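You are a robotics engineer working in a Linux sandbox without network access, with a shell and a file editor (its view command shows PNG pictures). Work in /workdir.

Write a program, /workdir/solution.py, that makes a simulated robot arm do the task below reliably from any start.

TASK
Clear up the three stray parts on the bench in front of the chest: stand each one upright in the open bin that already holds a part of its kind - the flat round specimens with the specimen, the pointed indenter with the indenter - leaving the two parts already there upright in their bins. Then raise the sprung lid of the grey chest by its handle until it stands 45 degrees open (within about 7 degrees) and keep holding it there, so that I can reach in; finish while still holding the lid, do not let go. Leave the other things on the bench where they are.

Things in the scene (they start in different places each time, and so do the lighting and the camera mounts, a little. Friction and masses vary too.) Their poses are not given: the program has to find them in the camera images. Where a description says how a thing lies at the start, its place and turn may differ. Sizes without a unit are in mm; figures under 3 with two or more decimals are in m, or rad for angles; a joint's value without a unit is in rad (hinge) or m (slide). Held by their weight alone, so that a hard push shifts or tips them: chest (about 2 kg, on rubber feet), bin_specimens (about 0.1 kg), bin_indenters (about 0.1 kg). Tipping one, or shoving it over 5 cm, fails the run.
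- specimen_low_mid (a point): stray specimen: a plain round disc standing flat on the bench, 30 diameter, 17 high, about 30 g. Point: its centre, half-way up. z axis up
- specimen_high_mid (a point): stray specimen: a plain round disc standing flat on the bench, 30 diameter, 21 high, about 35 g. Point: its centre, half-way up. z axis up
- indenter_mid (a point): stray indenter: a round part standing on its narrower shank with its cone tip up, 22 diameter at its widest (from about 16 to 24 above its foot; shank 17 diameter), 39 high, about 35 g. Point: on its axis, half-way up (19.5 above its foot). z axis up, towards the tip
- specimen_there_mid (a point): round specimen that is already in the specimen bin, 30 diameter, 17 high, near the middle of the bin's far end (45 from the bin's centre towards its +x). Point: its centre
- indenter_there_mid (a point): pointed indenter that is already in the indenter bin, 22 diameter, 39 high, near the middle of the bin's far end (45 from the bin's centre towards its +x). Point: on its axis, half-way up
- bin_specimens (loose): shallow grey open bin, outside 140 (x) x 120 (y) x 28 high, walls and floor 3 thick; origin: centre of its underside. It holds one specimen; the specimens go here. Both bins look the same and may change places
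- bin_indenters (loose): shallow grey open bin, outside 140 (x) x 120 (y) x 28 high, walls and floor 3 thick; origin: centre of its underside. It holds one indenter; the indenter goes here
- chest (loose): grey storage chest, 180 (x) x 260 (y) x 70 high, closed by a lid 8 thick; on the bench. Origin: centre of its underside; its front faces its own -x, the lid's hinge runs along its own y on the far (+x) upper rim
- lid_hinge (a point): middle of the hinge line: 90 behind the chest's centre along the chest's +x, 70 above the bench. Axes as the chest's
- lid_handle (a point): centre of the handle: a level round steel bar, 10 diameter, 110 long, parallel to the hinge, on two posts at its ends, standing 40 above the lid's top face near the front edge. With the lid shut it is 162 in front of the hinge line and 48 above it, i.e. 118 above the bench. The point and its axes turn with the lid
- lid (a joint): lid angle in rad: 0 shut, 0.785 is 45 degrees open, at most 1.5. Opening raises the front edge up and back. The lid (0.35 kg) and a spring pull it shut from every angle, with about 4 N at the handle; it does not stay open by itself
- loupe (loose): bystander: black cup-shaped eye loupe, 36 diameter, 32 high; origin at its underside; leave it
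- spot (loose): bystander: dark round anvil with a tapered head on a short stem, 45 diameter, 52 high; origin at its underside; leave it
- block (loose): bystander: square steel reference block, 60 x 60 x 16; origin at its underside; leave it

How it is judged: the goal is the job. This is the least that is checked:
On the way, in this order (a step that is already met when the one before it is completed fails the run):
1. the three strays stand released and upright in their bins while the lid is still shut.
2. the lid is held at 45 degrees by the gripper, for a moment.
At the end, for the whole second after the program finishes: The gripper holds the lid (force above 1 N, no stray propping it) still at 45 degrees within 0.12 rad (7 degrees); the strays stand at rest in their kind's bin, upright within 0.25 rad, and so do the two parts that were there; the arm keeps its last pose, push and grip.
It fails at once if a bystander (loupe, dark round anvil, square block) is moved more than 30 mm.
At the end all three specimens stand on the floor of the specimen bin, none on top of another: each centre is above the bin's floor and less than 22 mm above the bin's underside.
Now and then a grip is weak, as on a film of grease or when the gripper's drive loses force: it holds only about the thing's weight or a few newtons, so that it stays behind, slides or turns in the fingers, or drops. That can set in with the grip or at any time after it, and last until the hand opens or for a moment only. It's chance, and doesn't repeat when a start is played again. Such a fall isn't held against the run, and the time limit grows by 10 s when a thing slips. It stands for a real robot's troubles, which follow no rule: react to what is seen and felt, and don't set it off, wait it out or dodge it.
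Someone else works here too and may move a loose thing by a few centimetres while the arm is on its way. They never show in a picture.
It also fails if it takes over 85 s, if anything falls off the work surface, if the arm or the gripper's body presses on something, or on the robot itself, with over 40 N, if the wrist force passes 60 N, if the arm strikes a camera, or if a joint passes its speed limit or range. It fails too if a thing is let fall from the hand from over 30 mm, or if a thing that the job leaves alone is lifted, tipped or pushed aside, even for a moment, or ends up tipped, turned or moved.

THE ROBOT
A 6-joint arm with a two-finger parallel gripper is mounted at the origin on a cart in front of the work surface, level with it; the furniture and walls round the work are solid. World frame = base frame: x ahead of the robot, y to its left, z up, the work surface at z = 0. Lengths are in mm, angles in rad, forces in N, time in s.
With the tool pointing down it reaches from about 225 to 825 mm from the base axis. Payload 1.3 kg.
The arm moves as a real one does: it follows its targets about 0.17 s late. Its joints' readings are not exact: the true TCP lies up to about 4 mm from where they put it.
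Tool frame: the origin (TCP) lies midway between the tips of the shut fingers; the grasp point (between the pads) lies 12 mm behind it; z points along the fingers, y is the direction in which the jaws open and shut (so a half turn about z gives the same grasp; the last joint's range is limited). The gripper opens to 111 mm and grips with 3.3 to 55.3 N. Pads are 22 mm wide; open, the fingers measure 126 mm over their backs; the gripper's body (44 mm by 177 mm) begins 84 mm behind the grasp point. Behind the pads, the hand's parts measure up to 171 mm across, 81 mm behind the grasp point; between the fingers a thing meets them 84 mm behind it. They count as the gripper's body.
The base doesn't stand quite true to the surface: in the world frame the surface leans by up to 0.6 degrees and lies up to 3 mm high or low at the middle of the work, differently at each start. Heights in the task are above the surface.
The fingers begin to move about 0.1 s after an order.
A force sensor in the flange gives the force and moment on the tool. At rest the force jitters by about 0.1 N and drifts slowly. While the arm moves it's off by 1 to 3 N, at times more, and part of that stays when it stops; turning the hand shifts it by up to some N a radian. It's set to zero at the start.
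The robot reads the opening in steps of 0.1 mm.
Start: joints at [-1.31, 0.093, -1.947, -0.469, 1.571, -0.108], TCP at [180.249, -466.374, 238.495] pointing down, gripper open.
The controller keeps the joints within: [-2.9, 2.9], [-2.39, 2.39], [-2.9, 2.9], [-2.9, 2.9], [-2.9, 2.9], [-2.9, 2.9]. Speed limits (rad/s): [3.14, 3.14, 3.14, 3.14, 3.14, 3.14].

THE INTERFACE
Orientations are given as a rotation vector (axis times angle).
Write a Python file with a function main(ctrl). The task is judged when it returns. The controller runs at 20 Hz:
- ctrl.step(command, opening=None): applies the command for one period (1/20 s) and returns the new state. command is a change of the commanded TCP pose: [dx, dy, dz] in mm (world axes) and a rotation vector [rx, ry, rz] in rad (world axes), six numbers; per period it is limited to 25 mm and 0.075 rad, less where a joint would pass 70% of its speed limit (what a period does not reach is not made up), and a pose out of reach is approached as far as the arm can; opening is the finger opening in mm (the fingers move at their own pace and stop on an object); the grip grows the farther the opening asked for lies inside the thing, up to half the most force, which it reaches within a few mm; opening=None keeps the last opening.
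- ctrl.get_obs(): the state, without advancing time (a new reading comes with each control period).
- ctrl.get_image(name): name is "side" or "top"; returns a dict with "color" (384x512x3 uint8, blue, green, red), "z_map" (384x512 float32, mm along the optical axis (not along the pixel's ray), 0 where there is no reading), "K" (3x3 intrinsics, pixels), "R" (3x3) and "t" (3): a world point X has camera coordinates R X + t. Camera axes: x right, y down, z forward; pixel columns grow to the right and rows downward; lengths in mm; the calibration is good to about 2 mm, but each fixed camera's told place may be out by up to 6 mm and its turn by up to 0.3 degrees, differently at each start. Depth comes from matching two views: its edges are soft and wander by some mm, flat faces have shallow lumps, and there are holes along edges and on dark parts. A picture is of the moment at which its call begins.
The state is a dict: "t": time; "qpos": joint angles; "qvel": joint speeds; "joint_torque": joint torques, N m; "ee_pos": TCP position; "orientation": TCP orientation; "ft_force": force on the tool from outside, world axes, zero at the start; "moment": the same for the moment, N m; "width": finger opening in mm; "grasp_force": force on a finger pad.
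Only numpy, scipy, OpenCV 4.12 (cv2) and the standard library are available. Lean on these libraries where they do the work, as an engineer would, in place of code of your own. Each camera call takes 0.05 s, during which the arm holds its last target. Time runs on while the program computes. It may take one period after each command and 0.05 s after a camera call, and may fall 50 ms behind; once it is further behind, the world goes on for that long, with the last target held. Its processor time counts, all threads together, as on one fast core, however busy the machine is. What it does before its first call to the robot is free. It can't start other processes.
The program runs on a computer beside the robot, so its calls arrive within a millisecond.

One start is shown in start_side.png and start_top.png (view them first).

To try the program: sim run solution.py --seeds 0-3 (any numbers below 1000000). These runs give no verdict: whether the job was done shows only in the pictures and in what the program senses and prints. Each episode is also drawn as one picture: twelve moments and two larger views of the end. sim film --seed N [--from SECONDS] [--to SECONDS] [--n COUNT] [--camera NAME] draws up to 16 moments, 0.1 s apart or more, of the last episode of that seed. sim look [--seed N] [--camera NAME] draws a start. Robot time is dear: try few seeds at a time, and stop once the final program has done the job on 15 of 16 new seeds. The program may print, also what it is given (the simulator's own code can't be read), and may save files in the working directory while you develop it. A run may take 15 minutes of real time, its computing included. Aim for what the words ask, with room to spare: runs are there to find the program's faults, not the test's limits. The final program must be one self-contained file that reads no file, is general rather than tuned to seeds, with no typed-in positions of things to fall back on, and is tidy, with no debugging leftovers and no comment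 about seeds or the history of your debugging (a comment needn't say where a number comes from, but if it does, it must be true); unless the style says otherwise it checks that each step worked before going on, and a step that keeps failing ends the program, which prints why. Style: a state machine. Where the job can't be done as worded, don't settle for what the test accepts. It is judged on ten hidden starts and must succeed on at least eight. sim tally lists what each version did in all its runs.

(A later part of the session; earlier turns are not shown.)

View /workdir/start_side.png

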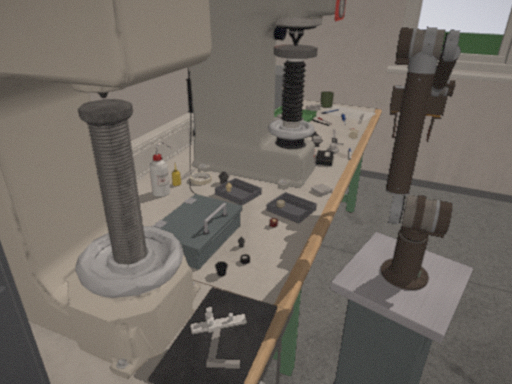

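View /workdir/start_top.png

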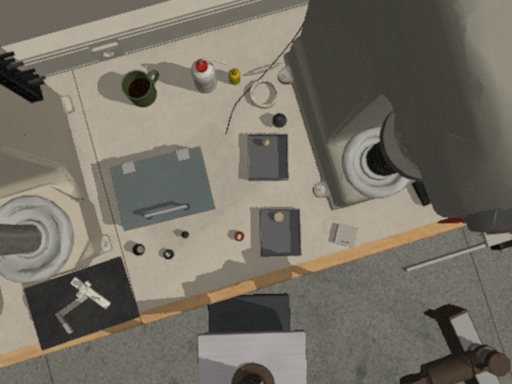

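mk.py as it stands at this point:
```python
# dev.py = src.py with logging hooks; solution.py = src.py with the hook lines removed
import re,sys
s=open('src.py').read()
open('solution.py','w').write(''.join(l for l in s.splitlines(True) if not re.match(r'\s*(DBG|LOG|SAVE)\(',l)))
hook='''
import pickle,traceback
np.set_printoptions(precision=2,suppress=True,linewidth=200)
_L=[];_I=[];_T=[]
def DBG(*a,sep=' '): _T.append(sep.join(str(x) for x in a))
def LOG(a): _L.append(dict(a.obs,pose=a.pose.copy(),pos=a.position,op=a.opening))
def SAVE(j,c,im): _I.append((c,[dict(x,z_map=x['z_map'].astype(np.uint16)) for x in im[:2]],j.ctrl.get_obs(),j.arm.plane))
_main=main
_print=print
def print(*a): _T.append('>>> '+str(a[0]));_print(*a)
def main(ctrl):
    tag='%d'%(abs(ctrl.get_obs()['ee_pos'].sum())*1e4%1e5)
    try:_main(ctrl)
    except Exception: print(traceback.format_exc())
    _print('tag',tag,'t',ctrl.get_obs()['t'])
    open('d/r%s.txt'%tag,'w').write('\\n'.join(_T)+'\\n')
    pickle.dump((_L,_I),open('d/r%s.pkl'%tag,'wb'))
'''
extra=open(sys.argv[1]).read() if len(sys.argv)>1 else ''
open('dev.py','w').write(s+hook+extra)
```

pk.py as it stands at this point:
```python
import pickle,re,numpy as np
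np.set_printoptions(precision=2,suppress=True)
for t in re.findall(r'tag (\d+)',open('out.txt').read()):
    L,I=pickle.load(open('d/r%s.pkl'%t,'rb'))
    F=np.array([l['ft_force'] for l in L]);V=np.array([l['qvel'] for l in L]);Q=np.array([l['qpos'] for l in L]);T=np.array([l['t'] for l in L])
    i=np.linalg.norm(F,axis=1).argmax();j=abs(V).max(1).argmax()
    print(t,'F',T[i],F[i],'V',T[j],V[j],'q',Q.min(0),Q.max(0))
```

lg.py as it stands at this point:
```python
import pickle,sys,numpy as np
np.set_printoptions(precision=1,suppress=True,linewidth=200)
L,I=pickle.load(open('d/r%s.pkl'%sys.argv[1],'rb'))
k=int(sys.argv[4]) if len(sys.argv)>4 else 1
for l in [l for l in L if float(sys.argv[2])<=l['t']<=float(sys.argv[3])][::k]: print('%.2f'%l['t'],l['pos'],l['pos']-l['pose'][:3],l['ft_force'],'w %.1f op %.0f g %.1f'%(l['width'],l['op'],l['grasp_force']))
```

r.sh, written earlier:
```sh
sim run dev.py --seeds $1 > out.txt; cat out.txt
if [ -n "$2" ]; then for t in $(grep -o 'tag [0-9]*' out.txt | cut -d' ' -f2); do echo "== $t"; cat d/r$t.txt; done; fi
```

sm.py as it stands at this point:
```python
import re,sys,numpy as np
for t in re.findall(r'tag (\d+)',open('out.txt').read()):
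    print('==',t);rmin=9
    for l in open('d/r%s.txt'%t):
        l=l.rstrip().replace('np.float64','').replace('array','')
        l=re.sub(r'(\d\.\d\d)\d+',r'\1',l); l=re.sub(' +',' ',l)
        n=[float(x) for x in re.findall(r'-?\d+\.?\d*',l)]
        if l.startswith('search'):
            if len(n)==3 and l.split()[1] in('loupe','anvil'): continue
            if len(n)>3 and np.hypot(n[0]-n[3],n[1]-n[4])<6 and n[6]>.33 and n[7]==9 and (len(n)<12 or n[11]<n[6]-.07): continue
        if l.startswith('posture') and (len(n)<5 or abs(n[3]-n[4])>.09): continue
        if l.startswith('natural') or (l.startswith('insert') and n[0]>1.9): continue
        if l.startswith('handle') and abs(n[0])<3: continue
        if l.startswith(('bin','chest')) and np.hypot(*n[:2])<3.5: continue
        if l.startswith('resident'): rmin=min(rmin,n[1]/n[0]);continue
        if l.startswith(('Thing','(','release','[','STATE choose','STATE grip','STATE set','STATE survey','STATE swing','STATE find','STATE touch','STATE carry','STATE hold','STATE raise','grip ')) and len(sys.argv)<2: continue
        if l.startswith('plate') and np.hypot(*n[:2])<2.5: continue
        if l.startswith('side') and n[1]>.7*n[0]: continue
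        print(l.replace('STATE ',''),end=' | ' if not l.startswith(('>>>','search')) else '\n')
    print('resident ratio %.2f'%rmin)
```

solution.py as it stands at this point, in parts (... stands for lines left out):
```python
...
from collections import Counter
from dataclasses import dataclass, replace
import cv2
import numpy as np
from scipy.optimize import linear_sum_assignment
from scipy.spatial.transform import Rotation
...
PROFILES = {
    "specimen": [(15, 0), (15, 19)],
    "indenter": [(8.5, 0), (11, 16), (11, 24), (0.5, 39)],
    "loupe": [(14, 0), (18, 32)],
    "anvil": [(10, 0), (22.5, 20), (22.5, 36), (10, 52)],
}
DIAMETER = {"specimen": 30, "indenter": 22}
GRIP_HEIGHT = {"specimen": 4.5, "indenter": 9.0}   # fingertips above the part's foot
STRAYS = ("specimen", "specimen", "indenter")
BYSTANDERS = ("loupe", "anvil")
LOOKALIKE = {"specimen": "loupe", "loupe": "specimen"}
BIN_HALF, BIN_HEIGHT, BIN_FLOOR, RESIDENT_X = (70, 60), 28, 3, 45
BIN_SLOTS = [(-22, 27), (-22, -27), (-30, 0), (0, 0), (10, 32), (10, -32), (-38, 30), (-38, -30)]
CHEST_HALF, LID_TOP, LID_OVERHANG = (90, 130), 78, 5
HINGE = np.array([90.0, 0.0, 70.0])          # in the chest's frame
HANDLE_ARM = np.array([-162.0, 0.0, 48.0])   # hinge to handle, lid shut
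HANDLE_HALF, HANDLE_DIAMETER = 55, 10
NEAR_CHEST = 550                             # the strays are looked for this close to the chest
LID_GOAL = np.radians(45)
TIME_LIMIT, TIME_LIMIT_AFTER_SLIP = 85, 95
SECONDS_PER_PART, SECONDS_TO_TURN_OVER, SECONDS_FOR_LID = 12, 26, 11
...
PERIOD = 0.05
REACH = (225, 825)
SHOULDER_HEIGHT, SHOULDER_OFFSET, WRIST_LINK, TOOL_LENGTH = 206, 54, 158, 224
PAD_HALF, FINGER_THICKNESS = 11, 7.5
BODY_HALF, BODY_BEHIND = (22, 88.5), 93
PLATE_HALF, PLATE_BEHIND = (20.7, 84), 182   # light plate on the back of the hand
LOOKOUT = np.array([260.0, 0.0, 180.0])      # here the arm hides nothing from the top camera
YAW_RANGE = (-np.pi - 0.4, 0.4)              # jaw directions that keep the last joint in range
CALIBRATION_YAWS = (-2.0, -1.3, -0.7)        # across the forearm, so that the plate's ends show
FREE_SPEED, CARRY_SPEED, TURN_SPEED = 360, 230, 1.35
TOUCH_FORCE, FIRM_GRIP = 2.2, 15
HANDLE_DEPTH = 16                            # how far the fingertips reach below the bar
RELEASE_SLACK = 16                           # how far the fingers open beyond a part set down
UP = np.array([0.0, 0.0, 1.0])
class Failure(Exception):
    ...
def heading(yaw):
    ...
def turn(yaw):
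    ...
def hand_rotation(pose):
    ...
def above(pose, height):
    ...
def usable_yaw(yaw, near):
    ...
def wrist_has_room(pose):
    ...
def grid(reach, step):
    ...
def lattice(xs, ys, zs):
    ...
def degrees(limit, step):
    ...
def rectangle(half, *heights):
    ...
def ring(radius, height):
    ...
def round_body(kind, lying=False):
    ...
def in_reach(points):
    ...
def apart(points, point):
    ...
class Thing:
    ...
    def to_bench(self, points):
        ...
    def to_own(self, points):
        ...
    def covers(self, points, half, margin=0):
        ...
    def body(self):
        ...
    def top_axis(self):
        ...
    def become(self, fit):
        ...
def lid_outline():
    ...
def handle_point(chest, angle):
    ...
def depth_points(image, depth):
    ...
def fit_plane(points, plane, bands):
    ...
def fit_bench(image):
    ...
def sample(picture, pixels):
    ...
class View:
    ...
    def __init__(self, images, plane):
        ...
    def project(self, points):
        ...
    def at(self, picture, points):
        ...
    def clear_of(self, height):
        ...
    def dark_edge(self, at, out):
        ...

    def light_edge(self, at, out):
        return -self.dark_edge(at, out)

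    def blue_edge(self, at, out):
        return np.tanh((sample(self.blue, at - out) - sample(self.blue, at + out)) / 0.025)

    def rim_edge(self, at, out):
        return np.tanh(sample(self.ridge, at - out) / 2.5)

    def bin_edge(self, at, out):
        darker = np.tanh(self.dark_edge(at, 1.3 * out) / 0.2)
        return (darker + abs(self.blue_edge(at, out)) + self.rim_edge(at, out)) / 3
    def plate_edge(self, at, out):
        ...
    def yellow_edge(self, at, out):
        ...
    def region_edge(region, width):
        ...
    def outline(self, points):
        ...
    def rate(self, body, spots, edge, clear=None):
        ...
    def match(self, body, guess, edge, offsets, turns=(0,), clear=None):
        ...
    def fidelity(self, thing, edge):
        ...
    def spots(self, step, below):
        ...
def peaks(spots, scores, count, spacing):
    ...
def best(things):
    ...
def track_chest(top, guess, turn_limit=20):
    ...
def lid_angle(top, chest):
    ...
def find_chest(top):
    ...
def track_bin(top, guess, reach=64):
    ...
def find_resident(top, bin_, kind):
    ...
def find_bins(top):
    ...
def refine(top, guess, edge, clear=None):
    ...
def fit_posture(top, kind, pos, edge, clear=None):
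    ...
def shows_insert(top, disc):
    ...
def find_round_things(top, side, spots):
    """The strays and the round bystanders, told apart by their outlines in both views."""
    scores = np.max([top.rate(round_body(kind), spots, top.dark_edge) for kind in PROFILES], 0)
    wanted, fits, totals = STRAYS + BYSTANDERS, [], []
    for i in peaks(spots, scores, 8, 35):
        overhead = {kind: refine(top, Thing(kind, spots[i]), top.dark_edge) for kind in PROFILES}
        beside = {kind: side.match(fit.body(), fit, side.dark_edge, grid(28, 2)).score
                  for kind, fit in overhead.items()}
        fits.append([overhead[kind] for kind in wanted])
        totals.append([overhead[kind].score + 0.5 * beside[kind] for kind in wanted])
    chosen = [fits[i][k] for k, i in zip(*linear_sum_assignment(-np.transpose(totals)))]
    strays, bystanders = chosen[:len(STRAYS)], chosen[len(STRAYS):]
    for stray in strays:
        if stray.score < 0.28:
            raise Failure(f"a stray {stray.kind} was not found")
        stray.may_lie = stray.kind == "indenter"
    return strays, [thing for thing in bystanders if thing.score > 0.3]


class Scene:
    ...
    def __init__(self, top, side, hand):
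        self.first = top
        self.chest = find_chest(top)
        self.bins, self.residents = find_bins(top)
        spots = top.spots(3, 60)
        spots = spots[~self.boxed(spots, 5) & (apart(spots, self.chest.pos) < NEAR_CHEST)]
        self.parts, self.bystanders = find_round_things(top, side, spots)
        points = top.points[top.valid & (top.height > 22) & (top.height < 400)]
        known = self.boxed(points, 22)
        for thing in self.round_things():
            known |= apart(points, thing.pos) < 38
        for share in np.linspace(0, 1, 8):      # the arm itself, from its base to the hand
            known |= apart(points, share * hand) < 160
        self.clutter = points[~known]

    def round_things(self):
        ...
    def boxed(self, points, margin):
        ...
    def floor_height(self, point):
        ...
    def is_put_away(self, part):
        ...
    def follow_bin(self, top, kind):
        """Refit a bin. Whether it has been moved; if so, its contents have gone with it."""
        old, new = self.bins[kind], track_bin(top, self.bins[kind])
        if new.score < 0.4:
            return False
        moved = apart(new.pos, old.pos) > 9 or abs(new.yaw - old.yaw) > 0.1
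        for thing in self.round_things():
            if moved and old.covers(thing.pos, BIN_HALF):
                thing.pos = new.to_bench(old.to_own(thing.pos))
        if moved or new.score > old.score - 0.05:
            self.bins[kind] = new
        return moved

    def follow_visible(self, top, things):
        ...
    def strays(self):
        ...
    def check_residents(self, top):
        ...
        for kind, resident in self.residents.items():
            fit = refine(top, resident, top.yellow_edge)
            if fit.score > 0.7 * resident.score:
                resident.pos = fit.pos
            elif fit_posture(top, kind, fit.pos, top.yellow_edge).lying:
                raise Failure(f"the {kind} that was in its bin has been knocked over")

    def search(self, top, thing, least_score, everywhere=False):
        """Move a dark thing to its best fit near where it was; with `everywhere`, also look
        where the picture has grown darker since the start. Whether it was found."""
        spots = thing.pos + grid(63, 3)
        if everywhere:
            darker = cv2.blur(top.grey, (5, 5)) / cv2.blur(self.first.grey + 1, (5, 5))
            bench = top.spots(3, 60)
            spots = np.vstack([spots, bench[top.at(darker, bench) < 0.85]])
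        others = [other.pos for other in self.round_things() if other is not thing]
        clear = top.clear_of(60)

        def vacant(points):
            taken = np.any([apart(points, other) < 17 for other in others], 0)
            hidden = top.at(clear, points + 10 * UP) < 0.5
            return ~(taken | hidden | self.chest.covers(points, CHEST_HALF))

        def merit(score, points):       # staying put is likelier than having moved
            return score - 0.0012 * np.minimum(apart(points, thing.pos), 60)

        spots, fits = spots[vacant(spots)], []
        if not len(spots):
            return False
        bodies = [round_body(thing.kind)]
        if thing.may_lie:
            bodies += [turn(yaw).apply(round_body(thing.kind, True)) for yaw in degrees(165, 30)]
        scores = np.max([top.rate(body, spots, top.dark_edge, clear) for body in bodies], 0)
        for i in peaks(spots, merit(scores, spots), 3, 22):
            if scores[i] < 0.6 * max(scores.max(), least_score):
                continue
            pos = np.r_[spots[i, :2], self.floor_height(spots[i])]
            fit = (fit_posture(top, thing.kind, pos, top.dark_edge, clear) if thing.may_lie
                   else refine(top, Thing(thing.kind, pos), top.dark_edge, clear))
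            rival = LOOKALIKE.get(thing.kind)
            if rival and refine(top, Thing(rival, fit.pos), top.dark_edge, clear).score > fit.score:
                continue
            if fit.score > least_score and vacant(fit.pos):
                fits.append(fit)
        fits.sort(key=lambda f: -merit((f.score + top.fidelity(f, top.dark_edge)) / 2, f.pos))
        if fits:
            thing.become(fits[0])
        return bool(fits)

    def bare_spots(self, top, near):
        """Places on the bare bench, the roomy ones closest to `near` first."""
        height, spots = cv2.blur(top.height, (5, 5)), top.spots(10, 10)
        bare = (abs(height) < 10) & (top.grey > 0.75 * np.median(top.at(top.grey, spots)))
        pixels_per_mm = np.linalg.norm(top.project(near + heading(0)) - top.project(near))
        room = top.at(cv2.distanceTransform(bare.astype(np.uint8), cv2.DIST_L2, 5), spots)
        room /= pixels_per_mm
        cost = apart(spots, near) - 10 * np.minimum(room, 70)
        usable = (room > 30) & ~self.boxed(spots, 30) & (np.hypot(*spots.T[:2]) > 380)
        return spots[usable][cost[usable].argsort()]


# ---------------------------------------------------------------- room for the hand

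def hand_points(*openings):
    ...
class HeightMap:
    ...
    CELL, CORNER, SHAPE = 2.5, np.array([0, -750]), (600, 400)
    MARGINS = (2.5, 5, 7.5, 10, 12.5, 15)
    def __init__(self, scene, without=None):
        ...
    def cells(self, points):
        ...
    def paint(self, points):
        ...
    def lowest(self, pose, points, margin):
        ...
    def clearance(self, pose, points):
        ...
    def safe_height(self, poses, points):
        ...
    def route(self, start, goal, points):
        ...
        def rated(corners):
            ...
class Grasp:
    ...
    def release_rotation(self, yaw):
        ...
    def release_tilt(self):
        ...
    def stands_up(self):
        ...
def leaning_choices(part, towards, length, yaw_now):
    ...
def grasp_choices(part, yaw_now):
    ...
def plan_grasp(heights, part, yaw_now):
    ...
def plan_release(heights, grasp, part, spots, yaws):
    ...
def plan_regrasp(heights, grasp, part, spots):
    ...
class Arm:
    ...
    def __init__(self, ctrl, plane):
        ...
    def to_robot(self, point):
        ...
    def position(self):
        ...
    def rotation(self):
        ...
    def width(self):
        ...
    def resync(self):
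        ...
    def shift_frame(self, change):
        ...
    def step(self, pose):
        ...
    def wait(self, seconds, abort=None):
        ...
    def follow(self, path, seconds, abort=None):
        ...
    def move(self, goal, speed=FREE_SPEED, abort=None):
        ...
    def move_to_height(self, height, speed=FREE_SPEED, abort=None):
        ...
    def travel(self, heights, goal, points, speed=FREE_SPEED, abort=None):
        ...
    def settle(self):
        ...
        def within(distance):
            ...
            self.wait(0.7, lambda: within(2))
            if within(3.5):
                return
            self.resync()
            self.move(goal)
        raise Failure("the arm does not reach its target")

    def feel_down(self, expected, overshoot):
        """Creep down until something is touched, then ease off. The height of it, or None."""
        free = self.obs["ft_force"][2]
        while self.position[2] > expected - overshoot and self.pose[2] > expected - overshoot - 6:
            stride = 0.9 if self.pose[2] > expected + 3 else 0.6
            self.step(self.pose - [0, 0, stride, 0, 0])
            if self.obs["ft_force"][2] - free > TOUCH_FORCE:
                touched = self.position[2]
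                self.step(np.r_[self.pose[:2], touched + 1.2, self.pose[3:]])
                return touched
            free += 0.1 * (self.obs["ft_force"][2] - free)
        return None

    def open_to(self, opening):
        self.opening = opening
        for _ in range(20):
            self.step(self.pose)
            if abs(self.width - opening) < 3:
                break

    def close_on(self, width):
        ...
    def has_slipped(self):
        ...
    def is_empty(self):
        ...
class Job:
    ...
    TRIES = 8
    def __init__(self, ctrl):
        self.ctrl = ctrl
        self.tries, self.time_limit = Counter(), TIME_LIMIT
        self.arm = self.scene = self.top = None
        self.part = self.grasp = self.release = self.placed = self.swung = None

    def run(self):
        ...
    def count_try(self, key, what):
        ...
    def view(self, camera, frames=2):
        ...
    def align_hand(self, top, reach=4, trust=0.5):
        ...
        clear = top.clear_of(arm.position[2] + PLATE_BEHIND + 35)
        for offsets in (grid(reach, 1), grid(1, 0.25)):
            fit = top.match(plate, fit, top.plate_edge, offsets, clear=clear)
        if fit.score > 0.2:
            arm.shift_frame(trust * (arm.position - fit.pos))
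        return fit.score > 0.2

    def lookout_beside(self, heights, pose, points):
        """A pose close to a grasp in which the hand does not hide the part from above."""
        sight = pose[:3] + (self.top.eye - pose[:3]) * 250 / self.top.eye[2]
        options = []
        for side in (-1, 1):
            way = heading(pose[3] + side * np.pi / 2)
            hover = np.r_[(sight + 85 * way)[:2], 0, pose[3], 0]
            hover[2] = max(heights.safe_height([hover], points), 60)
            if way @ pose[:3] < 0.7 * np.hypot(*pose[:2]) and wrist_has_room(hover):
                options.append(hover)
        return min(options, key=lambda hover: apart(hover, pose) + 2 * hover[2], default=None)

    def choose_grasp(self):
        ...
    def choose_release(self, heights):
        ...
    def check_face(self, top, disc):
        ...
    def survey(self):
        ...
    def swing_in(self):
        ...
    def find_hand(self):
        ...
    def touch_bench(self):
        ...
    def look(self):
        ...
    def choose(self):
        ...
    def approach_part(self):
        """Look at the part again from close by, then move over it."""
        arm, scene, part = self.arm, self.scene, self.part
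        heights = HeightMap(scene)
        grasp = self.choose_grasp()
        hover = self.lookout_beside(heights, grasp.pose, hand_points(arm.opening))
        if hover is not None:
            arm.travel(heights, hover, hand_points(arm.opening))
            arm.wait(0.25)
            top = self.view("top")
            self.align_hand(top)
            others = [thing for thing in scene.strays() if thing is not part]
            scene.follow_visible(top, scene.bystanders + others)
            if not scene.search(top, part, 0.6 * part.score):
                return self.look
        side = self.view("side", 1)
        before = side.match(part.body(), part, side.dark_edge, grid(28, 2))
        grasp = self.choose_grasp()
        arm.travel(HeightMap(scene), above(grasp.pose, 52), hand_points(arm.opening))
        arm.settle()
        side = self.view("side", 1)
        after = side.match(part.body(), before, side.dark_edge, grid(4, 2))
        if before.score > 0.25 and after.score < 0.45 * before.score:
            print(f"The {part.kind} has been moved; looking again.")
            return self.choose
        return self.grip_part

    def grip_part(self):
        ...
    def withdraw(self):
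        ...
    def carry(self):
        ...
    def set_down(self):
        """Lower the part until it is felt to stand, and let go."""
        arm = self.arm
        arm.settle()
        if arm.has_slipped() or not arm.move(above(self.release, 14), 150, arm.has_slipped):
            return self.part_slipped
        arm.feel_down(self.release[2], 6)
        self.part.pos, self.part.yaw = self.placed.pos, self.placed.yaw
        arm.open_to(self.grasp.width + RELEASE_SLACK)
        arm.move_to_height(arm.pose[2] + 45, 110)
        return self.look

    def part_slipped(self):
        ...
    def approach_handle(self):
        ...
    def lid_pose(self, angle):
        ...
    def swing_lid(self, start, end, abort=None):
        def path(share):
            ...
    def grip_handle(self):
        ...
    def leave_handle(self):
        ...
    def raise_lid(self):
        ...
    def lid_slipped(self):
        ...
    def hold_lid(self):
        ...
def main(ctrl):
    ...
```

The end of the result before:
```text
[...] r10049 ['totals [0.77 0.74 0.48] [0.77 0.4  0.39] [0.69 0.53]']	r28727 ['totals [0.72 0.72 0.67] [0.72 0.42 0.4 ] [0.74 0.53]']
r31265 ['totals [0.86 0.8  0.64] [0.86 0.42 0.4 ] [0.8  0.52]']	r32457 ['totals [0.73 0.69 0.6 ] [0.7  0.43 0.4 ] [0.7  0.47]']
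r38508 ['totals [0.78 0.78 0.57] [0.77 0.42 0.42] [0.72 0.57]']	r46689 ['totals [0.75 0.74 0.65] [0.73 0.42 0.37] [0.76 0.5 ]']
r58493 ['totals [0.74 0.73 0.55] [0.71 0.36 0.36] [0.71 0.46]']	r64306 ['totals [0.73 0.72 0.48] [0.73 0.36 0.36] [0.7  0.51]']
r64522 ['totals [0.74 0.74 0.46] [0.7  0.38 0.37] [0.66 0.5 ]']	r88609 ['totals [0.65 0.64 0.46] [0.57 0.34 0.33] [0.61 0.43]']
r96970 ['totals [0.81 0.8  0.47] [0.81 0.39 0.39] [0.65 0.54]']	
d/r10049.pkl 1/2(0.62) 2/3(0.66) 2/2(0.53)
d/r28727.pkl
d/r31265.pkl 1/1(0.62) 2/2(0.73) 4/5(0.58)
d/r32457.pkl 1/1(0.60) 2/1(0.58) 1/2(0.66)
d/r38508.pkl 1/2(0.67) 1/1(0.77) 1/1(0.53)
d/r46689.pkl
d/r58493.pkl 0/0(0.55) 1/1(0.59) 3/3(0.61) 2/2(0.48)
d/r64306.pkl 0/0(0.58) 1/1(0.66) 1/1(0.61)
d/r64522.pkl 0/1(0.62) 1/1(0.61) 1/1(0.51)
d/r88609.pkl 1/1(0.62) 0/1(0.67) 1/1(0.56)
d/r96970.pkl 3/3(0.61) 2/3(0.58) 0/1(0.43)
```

```bash
cd /workdir; sed -i 's/new.score < 0.4:/new.score < 0.35:/' src.py; sed -i "s/'STATE swing'/'bins','totals','STATE swing'/" sm.py;  sed -i "s/l.startswith(('bin','chest'))/l.startswith(('bin ','chest'))/; s/np.hypot(\*n\[:2\])<2.5/np.hypot(*n[:2])<2.5/" sm.py; rm d/r*; python3 mk.py; sh r.sh 20,23,111,141,146 | grep -v drawn; python3 sm.py; python3 pk.py
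```

```text
seed 20: ran (51.3 s, 2.25 s of it while the program computed)
  peaks (forces smoothed over 0.04 s; joint_speed as a share of its limit): {'wrist_N': 13.77, 'joint_speed': 0.41}; upsets: ['specimen_low was moved 26 mm at 3.5 s']
  printed:
    Done: the parts are in their bins and the lid is held at 44 degrees.
    tag 28727 t 49.9417
seed 23: ran (39.86 s, 3.31 s of it while the program computed)
  peaks (forces smoothed over 0.04 s; joint_speed as a share of its limit): {'wrist_N': 10.35, 'joint_speed': 0.44}; upsets: ['specimen_low was moved 27 mm at 3.4 s']
  printed:
    The indenter has been moved; looking again.
    The indenter has been moved; looking again.
    The indenter has been moved; looking again.
    The indenter has been moved; looking again.
    The indenter has been moved; looking again.
    The indenter has been moved; looking again.
    The indenter has been moved; looking again.
    The indenter has been moved; looking again.
    Stopped: putting the indenter away failed 8 times.
    tag 46689 t 38.5583
seed 111: ran (53.02 s, 2.32 s of it while the program computed)
  peaks (forces smoothed over 0.04 s; joint_speed as a share of its limit): {'wrist_N': 9.89, 'joint_speed': 0.43}
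  printed:
    Done: the parts are in their bins and the lid is held at 46 degrees.
    tag 68536 t 51.7167
seed 141: ran (50.44 s, 2.24 s of it while the program computed)
  peaks (forces smoothed over 0.04 s; joint_speed as a share of its limit): {'wrist_N': 12.08, 'joint_speed': 0.45}; upsets: ['specimen_low was moved 33 mm at 3.6 s']
  printed:
    Done: the parts are in their bins and the lid is held at 44 degrees.
    tag 60580 t 49.1417
seed 146: ran (30.51 s, 1.61 s of it while the program computed)
  peaks (forces smoothed over 0.04 s; joint_speed as a share of its limit): {'wrist_N': 13.01, 'joint_speed': 0.44}
  printed:
    Stopped: one specimen is nowhere to be seen.
    tag 27668 t 29.2083
5 run
== 28727
search specimen [518. 38. 0.] [(([497. , 53.5, 0. ]), 0.52, 9)]
plate [2.25 4.5 0. ] 0.44 | touch -9.94 [440. 120. -8.74 -2. 0. ] | approach_part 7.57 | bin [-4. -1. 0.] 0.64 0.53 | set 11.38 12.00 20.5 | look 17.43 | posture indenter [501. 72. 0.] [0.13, 0.11] | posture indenter [369. 177. 0.] [0.11, 0.14] | search indenter [ 422.96 -114.25 3. ] [(([ 425.5, -113.5, 3. ]), 0.34, 9), (([502. , 70.5, 0. ]), 0.28, 9)]
approach_part 18.9 | set 7.85 7.5 29.2 | look 27.52 | posture specimen [372. 180. 0.] [0.05, 0.12] | posture specimen [453. 339. 0.] [0.03, 0.07] | approach_part 29.62 | plate [0.5 2.75 0. ] 0.39 | set 7.74 7.5 29.40 | look 39.98 | posture specimen [631.87 -57.38 3. ] [0.15, 0.13] | posture specimen [ 594.45 -103.48 3. ] [0.06, 0.08] | posture specimen [654.45 -97.48 3. ] [0.04, 0.04] | search specimen [624.45 -79.48 3. ] [(([625., -76., 3.]), 0.26, 9), (([ 594. , -104.5, 3. ]), 0.28, (-1.44))]
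approach_handle 42.14 | lid 44.44 27.63 9.3 | >>> Done: the parts are in their bins and the lid is held at 44 degrees.
resident ratio 0.99
== 46689
search specimen [512.5 8.5 0. ] [(([533.5, 24. , 0. ]), 0.48, 9)]
touch -0.89 [430. 20. 0.3 -2. 0. ] | approach_part 6.58 | set 7.87 7.5 29.2 | look 16.64 | approach_part 18.38 | side 0.30 -0.02 | >>> The indenter has been moved; looking again.
approach_part 21.61 | side 0.30 -0.02 | >>> The indenter has been moved; looking again.
approach_part 24.05 | side 0.30 -0.04 | >>> The indenter has been moved; looking again.
approach_part 26.47 | side 0.30 -0.03 | >>> The indenter has been moved; looking again.
approach_part 28.9 | side 0.31 -0.03 | >>> The indenter has been moved; looking again.
approach_part 31.28 | side 0.31 -0.03 | >>> The indenter has been moved; looking again.
approach_part 33.71 | side 0.29 -0.03 | >>> The indenter has been moved; looking again.
approach_part 36.13 | side 0.30 -0.03 | >>> The indenter has been moved; looking again.
>>> Stopped: putting the indenter away failed 8 times.
resident ratio 1.00
== 68536
plate [-0.5 3.25 0. ] 0.48 | touch 1.96 [430. 70. 3.16 -2. 0. ] | approach_part 6.4 | set 3.90 7.50 29.6 | look 15.9 | bin [-11. 2. 0.] 0.79 0.77 | posture specimen [ 606. -162. 3.] [0.07, 0.09] | posture specimen [620.46 -62.32 3. ] [0.01, 0.04] | search specimen [626.46 -80.32 3. ] [(([629.5, -81.8, 3. ]), 0.29, 9), (([ 605. , -160.5, 3. ]), 0.28, (-1.44))]
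approach_part 18.12 | set 5.59 12.0 20.80 | look 28.1 | search specimen [629.46 -81.82 3. ] [(([629.5, -81.8, 3. ]), 0.3, 9)]
approach_part 29.82 | set 7.82 7.5 29.2 | look 41.75 | posture specimen [620.46 -60.82 3. ] [0.01, 0.05] | posture specimen [ 653.46 -135.82 3. ] [0.11, 0.1] | search specimen [629.46 -81.82 3. ] [(([629. , -81.8, 3. ]), 0.3, 9), (([ 654. , -135.3, 3. ]), 0.21, 9)]
posture specimen [ 606. -162. 3.] [0.06, 0.09] | posture specimen [648. -81. 3.] [0.13, 0.09] | approach_handle 44.02 | lid 46.39 27.65 9.3 | >>> Done: the parts are in their bins and the lid is held at 46 degrees.
resident ratio 1.00
== 60580
search specimen [456.5 15. 0. ] [(([483.5, -4.5, 0. ]), 0.54, 9)]
plate [3.25 3. 0. ] 0.48 | touch 4.21 [460. 140. 5.42 -2. 0. ] | approach_part 6.41 | set 7.28 7.5 29.2 | look 15.74 | approach_part 17.04 | set 7.19 7.5 29.40 | look 26.91 | approach_part 28.33 | set 13.12 12.0 20.3 | look 39.02 | approach_handle 41.14 | lid 43.93 27.63 9.3 | >>> Done: the parts are in their bins and the lid is held at 44 degrees.
resident ratio 1.00
== 27668
handle 3.50 0.16 1.05 | plate [ 1.25 -4.75 0. ] 0.44 | touch -1.36 [430. 90. -0.16 -2. 0. ] | approach_part 6.6 | posture indenter [443.5 220.5 0. ] [0.32, 0.26] | set 6.73 7.5 29.2 | look 16.17 | posture indenter [443.5 220. 0. ] [0.32, 0.26] | posture specimen [ 388.62 -108.19 3. ] [0.21, 0.13] | approach_part 17.5 | posture indenter [443.5 220.5 0. ] [0.32, 0.26] | bin [ 2. -3. 0.] 0.55 0.54 | set 6.59 7.5 29.40 | look 27.72 | handle 3.50 0.16 1.06 | posture specimen [ 388.12 -108.19 3. ] [0.2, 0.13] | search specimen [ 388.12 -108.19 3. ] []
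posture specimen [ 388.12 -108.19 3. ] [0.2, 0.13] | search specimen [ 388.12 -108.19 3. ] []
>>> Stopped: one specimen is nowhere to be seen.
resident ratio 0.99
28727 F 7.5667 [-11.4   -2.87  15.53] V 18.1333 [ 0.27 -1.3  -0.26  1.03  0.    0.27] q [-1.31 -0.62 -2.58 -1.4   1.55 -0.18] [ 0.48  0.74 -1.45 -0.28  1.58  1.98]
46689 F 6.5833 [-7.17  2.82  9.52] V 3.575 [ 0.18  1.38  0.02 -1.35 -0.    0.18] q [-1.31 -0.62 -2.57 -1.4   1.55 -0.18] [ 0.33  0.62 -1.95 -0.27  1.59  1.96]
68536 F 48.9167 [ 5.75  1.2  -8.56] V 29.05 [ 0.37 -1.34 -0.18  1.15  0.    0.36] q [-1.31 -0.61 -2.58 -1.41  1.56 -0.18] [ 0.57  0.77 -1.6  -0.29  1.59  2.07]
60580 F 45.5917 [-9.08 -1.31  6.08] V 16.3417 [ 0.23 -1.42 -0.1   1.3   0.    0.23] q [-1.31 -0.62 -2.58 -1.44  1.55 -0.18] [ 0.43  0.74 -1.18 -0.27  1.59  2.1 ]
27668 F 6.6 [-3.88 -0.5  12.52] V 16.8167 [ 0.31 -1.39 -0.1   1.27  0.    0.31] q [-1.31 -0.6  -2.58 -1.44  1.56 -0.18] [ 0.08  0.61 -1.95 -0.29  1.58  1.3 ]
```

```bash
cd /workdir; python3 lg.py 68536 14.3 16.0; python3 - <<'E'
from dev import *
import pickle
def get(tag,t):
    L,I=pickle.load(open('d/r%s.pkl'%tag,'rb'));x=[x for x in I if x[0]=='top' and x[2]['t']>=t][0];return View(x[1],x[3])
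T=[]
for tag,t,p in (('27668',27.8,(410,-135)),('28727',40,(640,-50)),('28727',40,(440,-140)),('68536',41.8,(645,-110)),('68536',41.8,(420,-150))):
    v=get(tag,t);u,w=v.project(np.r_[p,10.]).astype(int);sl=np.s_[w-32:w+32,u-32:u+32];c=v.color[sl];ch=c/c.sum(-1,keepdims=True);ch=(ch-np.median(ch,(0,1)))*1800+128
    h=cv2.applyColorMap((v.ridge[sl]*15+100).clip(0,255).astype(np.uint8),cv2.COLORMAP_TURBO)
    T.append(np.vstack([cv2.resize(a.clip(0,255).astype(np.uint8),None,fx=5.5,fy=5.5,interpolation=2) for a in (255*(c/200)**.7,ch,h)]))
cv2.imwrite('pics/m.png',np.hstack(T))
E
```

View /workdir/pics/m.png

```text
14.30 [640.1 -82.   10.3] [ 1.4 -0.9  2.3] [-0.  -0.8 -0.3] w 29.5 op 0 g 17.5
14.35 [640.1 -82.    9.6] [ 1.3 -0.9  2.2] [-0.1 -0.6 -0.3] w 29.5 op 0 g 17.5
14.40 [640.1 -81.9   9. ] [ 1.4 -0.9  2.2] [-0.  -0.3 -0.2] w 29.5 op 0 g 17.5
14.45 [640.1 -82.    8.4] [ 1.4 -0.9  2.2] [-0.7 -0.3  0.7] w 29.5 op 0 g 17.5
14.50 [640.6 -82.    8.4] [ 1.8 -1.   2.8] [-0.2 -0.3  1.4] w 29.5 op 0 g 17.5
14.55 [640.8 -82.1   8.1] [ 2.1 -1.1  3.1] [-0.4 -0.5  1.8] w 29.5 op 0 g 17.5
14.60 [640.8 -82.2   7.5] [ 2.1 -1.2  3.1] [-0.1 -0.7  1.9] w 29.5 op 0 g 17.5
14.65 [640.8 -82.2   6.9] [ 2.1 -1.2  3.1] [-0.3 -0.4  1.4] w 29.6 op 0 g 17.5
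14.70 [640.8 -82.3   6.2] [ 2.1 -1.3  3. ] [-0.5 -0.2  1.3] w 29.6 op 0 g 17.5
14.75 [640.8 -82.3   5.6] [ 2.1 -1.3  3. ] [-0.3 -0.4  1.6] w 29.6 op 0 g 17.5
14.80 [640.8 -82.3   4.9] [ 2.1 -1.3  2.9] [ 0.6 -0.3  1.7] w 29.6 op 0 g 17.5
14.85 [640.8 -82.2   4.3] [ 2.1 -1.2  2.9] [ 0.9 -0.2  1.6] w 29.6 op 0 g 17.5
14.90 [640.9 -82.3   3.9] [ 2.2 -1.3  3.1] [ 0.7 -0.2  2.4] w 29.6 op 0 g 17.9
14.95 [641.3 -82.7   3.9] [ 2.6 -1.7  3.7] [ 0.3 -0.2  4.3] w 29.6 op 0 g 17.9
15.00 [641.7 -82.8   3.9] [ 2.9 -1.8 -1.2] [-0.2 -0.2  6. ] w 29.6 op 0 g 17.9
15.05 [641.8 -82.8   3.9] [ 3.  -1.8 -1.2] [ 0.3 -0.7  5.6] w 29.6 op 46 g 17.8
15.10 [641.8 -82.8   3.9] [ 3.  -1.8 -1.2] [ 0.5 -0.5  5.5] w 29.6 op 46 g 17.5
15.15 [642.1 -82.6   4. ] [ 3.4 -1.6 -1.1] [ 2.5 -0.8  4.5] w 33.1 op 46 g 2.2
15.20 [641.8 -82.2   3.9] [ 3.1 -1.2 -1.2] [ 2.2 -0.8  5.5] w 39.5 op 46 g 2.8
15.25 [641.6 -82.    3.9] [ 2.9 -0.9 -1.2] [ 2.  -0.7  6.3] w 43.7 op 46 g 3.2
15.30 [641.8 -81.9   3.9] [ 3.  -0.8 -1.9] [ 2.7 -1.   6.3] w 45.2 op 46 g 3.2
15.35 [641.7 -81.8   3.9] [ 2.9 -0.8 -4.1] [ 2.5 -0.7  6.7] w 45.7 op 46 g 3.5
15.40 [641.5 -81.8   3.9] [ 2.8 -0.8 -7.3] [ 2.7 -0.8  6.4] w 45.9 op 46 g 3.5
15.45 [640.7 -81.7   3.9] [  2.   -0.7 -11.4] [ 2.2 -0.9  4.4] w 45.9 op 46 g 2.5
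15.50 [639.4 -81.3   4.1] [  0.6  -0.2 -15.9] [ 1.5 -0.8  2.2] w 46.0 op 46 g 1.3
15.55 [637.1 -80.8   4.4] [ -1.7   0.3 -20.6] [-0.6 -0.9 -1. ] w 46.0 op 46 g 0.0
15.60 [635.7 -80.5   6.5] [ -3.    0.5 -23.7] [-0.6 -1.1 -1.5] w 46.0 op 46 g 0.0
15.65 [636.1 -80.6  11.8] [ -2.6   0.4 -23.5] [ 0.  -1.1 -1.1] w 46.0 op 46 g 0.0
15.70 [636.2 -80.9  17.7] [ -2.5   0.1 -22.2] [-0.4 -0.2 -0.9] w 46.0 op 46 g 0.0
15.75 [635.6 -81.   22.8] [ -3.2   0.1 -21.2] [ 0.4 -0.2 -0.5] w 46.0 op 46 g 0.0
15.80 [635.4 -80.9  27.9] [ -3.3   0.1 -19.3] [ 0.  -0.5 -1.3] w 46.0 op 46 g 0.0
15.85 [636.3 -81.2  33.6] [ -2.5  -0.2 -15.7] [-0.3  0.2 -0.6] w 46.0 op 46 g 0.0
15.90 [637.5 -81.5  39.1] [ -1.3  -0.5 -11. ] [ 0.1 -0.9  0.5] w 46.0 op 46 g 0.0
15.95 [638.4 -81.6  43.4] [ 0.6 -0.8 -7. ] [ 0.  -0.7 -0.6] w 46.0 op 46 g 0.0
16.00 [638.8 -81.8  46.3] [ 3.6 -1.5 -5. ] [ 0.5 -0.5 -0.3] w 46.0 op 46 g 0.0
```

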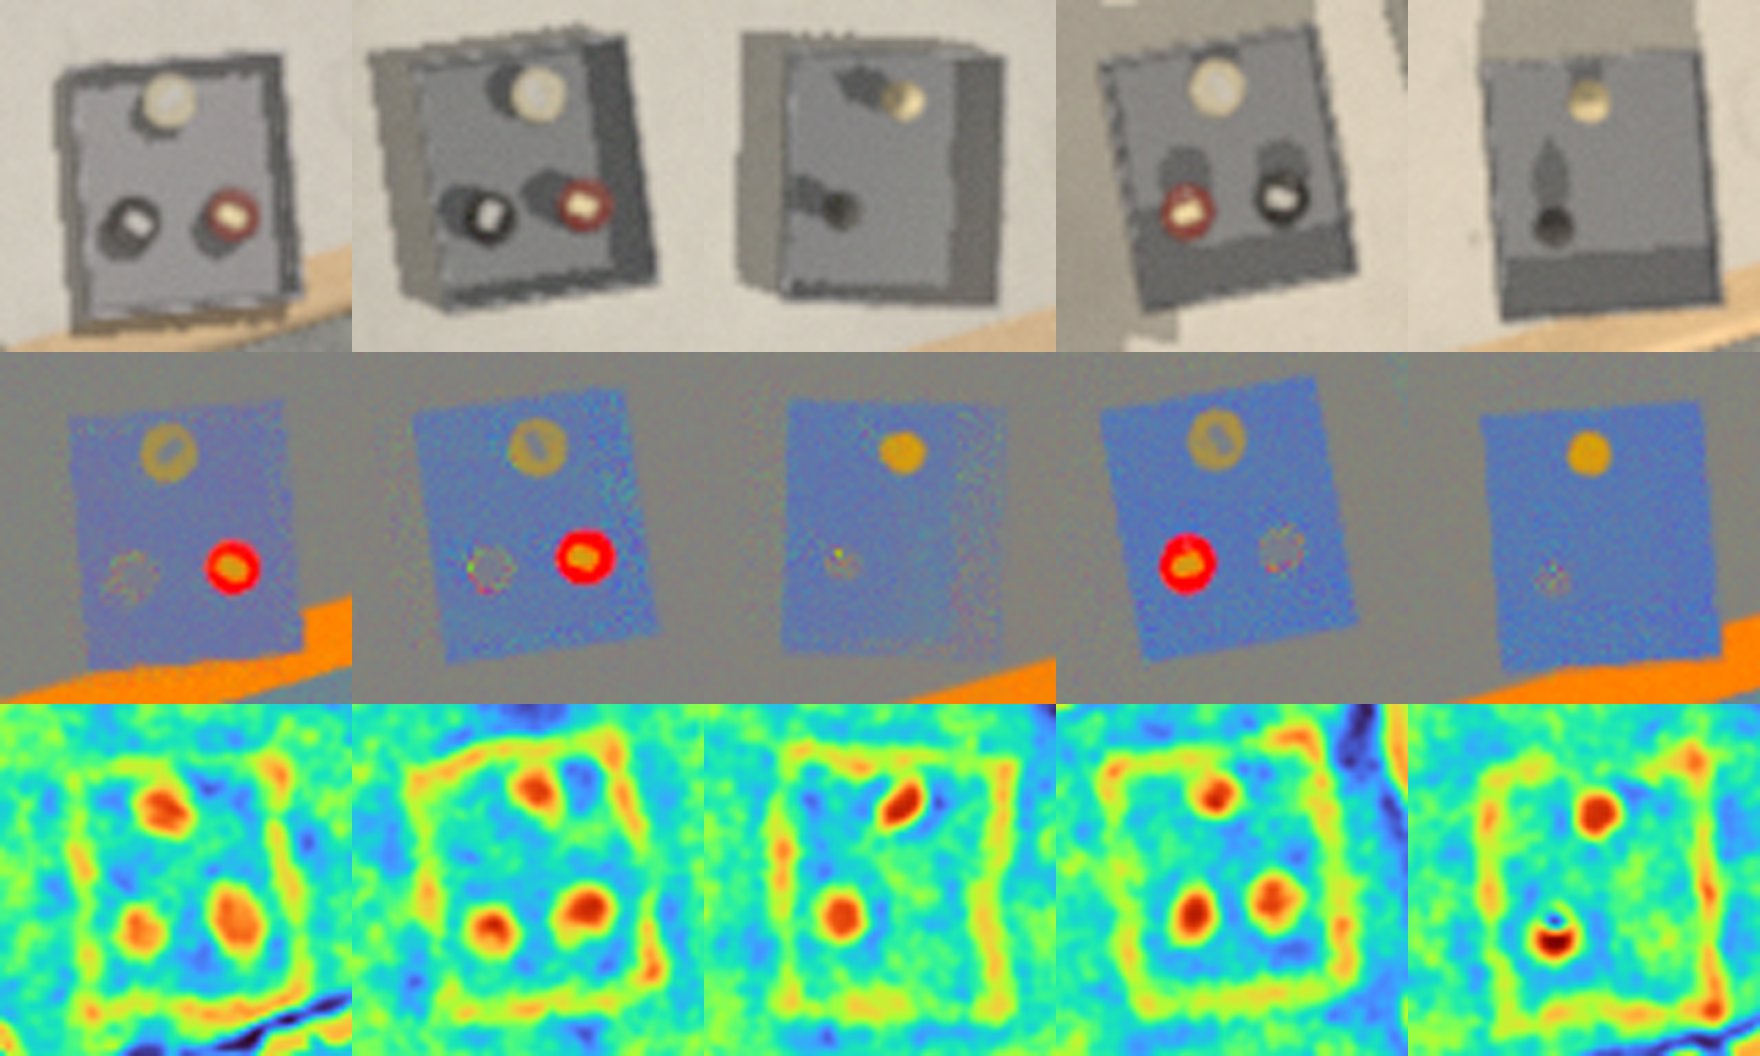

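```bash
cd /workdir; python3 - <<'E'
s=open('src.py').read()
def rep(a,b):
    global s
    assert s.count(a)==1,a
    s=s.replace(a,b)
def between(a,b,new):
    global s
    i=s.index(a);j=s.index(b,i);s=s[:i]+new+s[j:]
rep('''    def rim_edge(''','''    def part_edge(self, at, out):
        return self.dark_edge(at, out) - 0.15 * self.blue_edge(at, out)

    def rim_edge(''')
s=s.replace("top.dark_edge","top.part_edge")
between("    def search(","    def bare_spots",'''    def search(self, top, thing, least_score, everywhere=False):
        """Move a dark thing to its best fit near where it was; with `everywhere`, also look
        where the picture has grown darker since the start. Whether it was found."""
        spots = thing.pos * [1, 1, 0] + grid(63, 3)
        if everywhere:
            darker = cv2.blur(top.grey, (5, 5)) / cv2.blur(self.first.grey + 1, (5, 5))
            bench = top.spots(3, 60)
            spots = np.vstack([spots, bench[top.at(darker, bench) < 0.85]])
        others = [other for other in self.round_things() if other is not thing]
        clear, bumps = top.clear_of(60), cv2.dilate(top.ridge, np.ones((3, 3)))

        def vacant(points):
            taken = np.any([apart(points, other.pos) < 17 for other in others], 0)
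            hidden = top.at(clear, points + 10 * UP) < 0.5
            return ~(taken | hidden | self.chest.covers(points, CHEST_HALF))

        def merit(score, points):
            """A shadow makes no bump in depth, and staying put is likelier than moving."""
            bump = np.clip(top.at(bumps, points + 20 * UP), 0, 8)
            return score + 0.02 * bump - 0.0015 * np.minimum(apart(points, thing.pos), 60)

        def is_lookalike(fit):
            """Whether a fit away from the thing's place is rather a similar neighbour, moved."""
            return apart(fit.pos, thing.pos) > 10 and any(
                refine(top, replace(other, pos=fit.pos), top.part_edge, clear).score > fit.score
                for other in others
                if other.kind == LOOKALIKE.get(thing.kind) and apart(other.pos, fit.pos) < 70)

        spots, fits = spots[vacant(spots)], []
        if not len(spots):
            return False
        bodies = [round_body(thing.kind)]
        if thing.may_lie:
            bodies += [turn(yaw).apply(round_body(thing.kind, True)) for yaw in degrees(165, 30)]
        scores = np.max([top.rate(body, spots, top.part_edge, clear) for body in bodies], 0)
        merits = merit(scores, spots)
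        for i in peaks(spots, merits, 3, 22):
            if merits[i] < 0.6 * max(merits.max(), least_score):
                break
            pos = np.r_[spots[i, :2], self.floor_height(spots[i])]
            fit = (fit_posture(top, thing.kind, pos, top.part_edge, clear) if thing.may_lie
                   else refine(top, Thing(thing.kind, pos), top.part_edge, clear))
            if fit.score > least_score and vacant(fit.pos) and not is_lookalike(fit):
                fits.append(fit)
        fits.sort(key=lambda f: -merit((f.score + top.fidelity(f, top.part_edge)) / 2, f.pos))
        DBG('search', thing.kind, thing.pos, [(f.pos.round(1), round(f.score, 2), round(f.yaw, 2) if f.lying else 9) for f in fits[:2]])
        DBG('merits', [round(float(merit((f.score + top.fidelity(f, top.part_edge)) / 2, f.pos)), 2) for f in fits[:2]])
        if fits:
            thing.become(fits[0])
        return bool(fits)

''')
rep('''        points = top.points[top.valid & (top.height > 22)''','''        self.side_shift = np.median([      # how far the side camera disagrees with the top one
            side.match(part.body(), part, side.dark_edge, grid(28, 2)).pos - part.pos
            for part in self.parts], 0)
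        points = top.points[top.valid & (top.height > 22)''')
between('''        side = self.view("side", 1)
        before''',"        return self.grip_part",'''        before = self.side_score()
        grasp = self.choose_grasp()
        DBG(grasp.pose, grasp.opening)
        arm.travel(HeightMap(scene), above(grasp.pose, 52), hand_points(arm.opening))
        arm.settle()
        after = self.side_score()
        DBG('side', before, after)
        if before > 0.25 and after < 0.45 * before and part is not self.doubted:
            print(f"The side view no longer shows the {part.kind} in its place; looking again.")
            self.doubted = part     # next time the top view has the last word
            return self.choose
''')
rep('''    def lookout_beside(''','''    def side_score(self):
        """How well the side camera, which looks under the hand, sees the part in its place."""
        side, part = self.view("side", 1), self.part
        offsets = self.scene.side_shift + grid(8, 2)
        return side.match(part.body(), part, side.dark_edge, offsets).score

    def lookout_beside(''')
rep("        self.part = self.grasp = self.release = self.placed = self.swung = None\n","        self.part = self.doubted = self.grasp = self.release = self.placed = None\n        self.swung = 0.0    # the lid angle commanded last\n")
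rep('''        arm.feel_down(self.release[2], 6)
''','''        fingers = hand_rotation(self.release).apply(hand_points(0))[:, 2].min() + self.release[2]
        spare = fingers - self.placed.pos[2] - 2        # the fingertips stay off the floor
        arm.feel_down(self.release[2], np.clip(spare, 1, 6))
''')
between("    def feel_down(","    def open_to",'''    def feel_down(self, expected, overshoot):
        """Creep down to at most `overshoot` below the expected height, stop at a touch and
        ease off. The height of the touch, or None."""
        free, bottom = self.obs["ft_force"][2], expected - overshoot
        while self.position[2] > bottom + 0.7 and self.pose[2] > bottom - 4:
            self.step(above(self.pose, -0.9 if self.pose[2] > expected + 3 else -0.6))
            if self.obs["ft_force"][2] - free > TOUCH_FORCE:
                touched = self.position[2]
                self.step(above(self.pose, touched + 1.2 - self.pose[2]))
                return touched
            free += 0.1 * (self.obs["ft_force"][2] - free)
        self.step(above(self.pose, self.position[2] - self.pose[2]))
        return None

''')
open('src.py','w').write(s)
m=open('sm.py').read()
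m=m.replace("        if l.startswith('resident')","        if l.startswith('merits') and (len(n)<2 or n[0]-n[1]>.15): continue\n        if l.startswith('resident')").replace("(len(n)<12 or n[11]<n[6]-.07)","True").replace("if l.startswith('posture') and (len(n)<5 or abs(n[3]-n[4])>.09)","if l.startswith('posture') and (max(n[3:])<.17 or abs(n[3]-n[4])>.09)")
open('sm.py','w').write(m)
E
python3 mk.py; export OMP_NUM_THREADS=1; cat > t12.py <<'E'
from dev import *
import dev,pickle,glob,builtins
S=[];bad=0
for f in sorted(glob.glob('d/h*'))+sorted(glob.glob('d/g*')):
    D=pickle.load(open(f,'rb'));pl=fit_bench(D['top'][0]);top=View(D['top'][:3],pl);s=Scene(top,View(D['side'][:2],pl),D['obs']['ee_pos'])
    old=[refine(top,x,top.dark_edge) for x in s.parts+s.bystanders]
    d=max(apart(a.pos,b.pos) for a,b in zip(old,s.parts+s.bystanders))
    fid=[[top.fidelity(refine(top,replace(p,lying=l),top.part_edge),top.part_edge) for l in (0,1)] for p in s.parts]
    builtins.print(f[2:8],np.array([x.score for x in old]),np.array([x.score for x in s.parts+s.bystanders]),round(d,1),-np.diff(fid).ravel(),s.side_shift[:2])
E
python3 t12.py
```

```text
h16618 [0.54 0.56 0.53 0.51 0.46] [0.69 0.57 0.53 0.52 0.46] 0.5 [0.24 0.34 0.34] [ 8. -2.]
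h27668 [0.4  0.43 0.43 0.42 0.39] [0.55 0.44 0.41 0.41 0.39] 0.0 [0.29 0.29 0.05] [-8. -2.]
h28727 [0.5  0.51 0.51 0.52 0.43] [0.64 0.52 0.49 0.5  0.42] 0.7 [0.19 0.38 0.21] [ 0. 16.]
h32188 [0.48 0.54 0.54 0.51 0.45] [0.62 0.54 0.55 0.51 0.45] 1.0 [0.32 0.16 0.37] [-2.  4.]
h42479 [0.51 0.54 0.52 0.49 0.46] [0.66 0.55 0.51 0.47 0.45] 0.5 [0.16 0.13 0.19] [-12.  12.]
h46979 [0.52 0.56 0.53 0.54 0.44] [0.67 0.57 0.51 0.54 0.44] 0.7 [0.29 0.17 0.28] [2. 6.]
h5133. [0.54 0.55 0.53 0.56 0.45] [0.68 0.57 0.54 0.57 0.46] 0.5 [0.27 0.31 0.34] [ 20. -12.]
h56728 [0.44 0.45 0.46 0.46 0.42] [0.58 0.44 0.47 0.46 0.43] 0.0 [0.27 0.22 0.26] [-8. -8.]
h60580 [0.5  0.52 0.53 0.52 0.45] [0.65 0.54 0.54 0.52 0.44] 0.7 [0.26 0.38 0.39] [ 0. -6.]
h68536 [0.55 0.55 0.52 0.54 0.45] [0.7  0.55 0.5  0.53 0.44] 0.5 [0.35 0.19 0.32] [10. -8.]
h84838 [0.45 0.47 0.46 0.47 0.4 ] [0.59 0.48 0.47 0.47 0.4 ] 0.5 [0.34 0.22 0.18] [-8. 22.]
h9568. [0.5  0.48 0.5  0.54 0.41] [0.65 0.51 0.5  0.53 0.41] 1.0 [0.25 0.37 0.3 ] [ -4. -10.]
g0_911 [0.57 0.58 0.56 0.54 0.45] [0.72 0.59 0.57 0.53 0.45] 0.5 [0.28 0.23 0.43] [ 2. -8.]
g10_26 [0.49 0.5  0.49 0.46 0.46] [0.63 0.5  0.49 0.46 0.45] 0.5 [0.21 0.28 0.4 ] [-6. 14.]
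g11_26 [0.52 0.58 0.56 0.49 0.46] [0.67 0.64 0.6  0.5  0.49] 0.7 [0.39 0.38 0.35] [-14.  16.]
g12_26 [0.53 0.54 0.54 0.54 0.44] [0.67 0.56 0.54 0.55 0.43] 0.5 [0.25 0.31 0.26] [14.  8.]
g13_27 [0.61 0.58 0.61 0.57 0.49] [0.75 0.59 0.62 0.58 0.49] 0.5 [0.2  0.2  0.55] [-4.  4.]
g14_27 [0.54 0.56 0.56 0.51 0.5 ] [0.69 0.57 0.56 0.51 0.49] 0.0 [0.18 0.41 0.4 ] [ 4. -2.]
g15_28 [0.47 0.5  0.5  0.46 0.45] [0.62 0.51 0.51 0.47 0.45] 0.7 [0.26 0.24 0.4 ] [-14.   4.]
g16_28 [0.49 0.49 0.51 0.49 0.41] [0.63 0.56 0.53 0.51 0.46] 1.1 [0.21 0.4  0.45] [-10.   8.]
g1_911 [0.56 0.61 0.59 0.52 0.54] [0.71 0.63 0.59 0.49 0.53] 0.5 [0.37 0.35 0.41] [2. 4.]
g2_911 [0.47 0.53 0.55 0.49 0.44] [0.62 0.54 0.56 0.5  0.44] 1.0 [0.37 0.07 0.16] [-14.  22.]
g3_911 [0.55 0.6  0.55 0.46 0.49] [0.7  0.62 0.56 0.46 0.49] 0.5 [0.47 0.24 0.38] [-16.  18.]
g5_256 [0.58 0.58 0.59 0.56 0.5 ] [0.73 0.68 0.69 0.61 0.58] 0.7 [0.26 0.54 0.52] [ 2. -4.]
g6_256 [0.47 0.49 0.47 0.48 0.41] [0.62 0.51 0.48 0.5  0.44] 0.7 [0.36 0.18 0.34] [2. 4.]
g7_256 [0.57 0.59 0.6  0.49 0.51] [0.72 0.67 0.69 0.51 0.6 ] 1.5 [0.33 0.3  0.56] [2. 2.]
g8_258 [0.58 0.6  0.62 0.55 0.53] [0.73 0.64 0.64 0.56 0.55] 0.0 [0.51 0.45 0.54] [0. 2.]
g9_265 [0.59 0.53 0.58 0.52 0.53] [0.7  0.68 0.69 0.62 0.6 ] 0.7 [0.38 0.35 0.52] [-2. -4.]
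```

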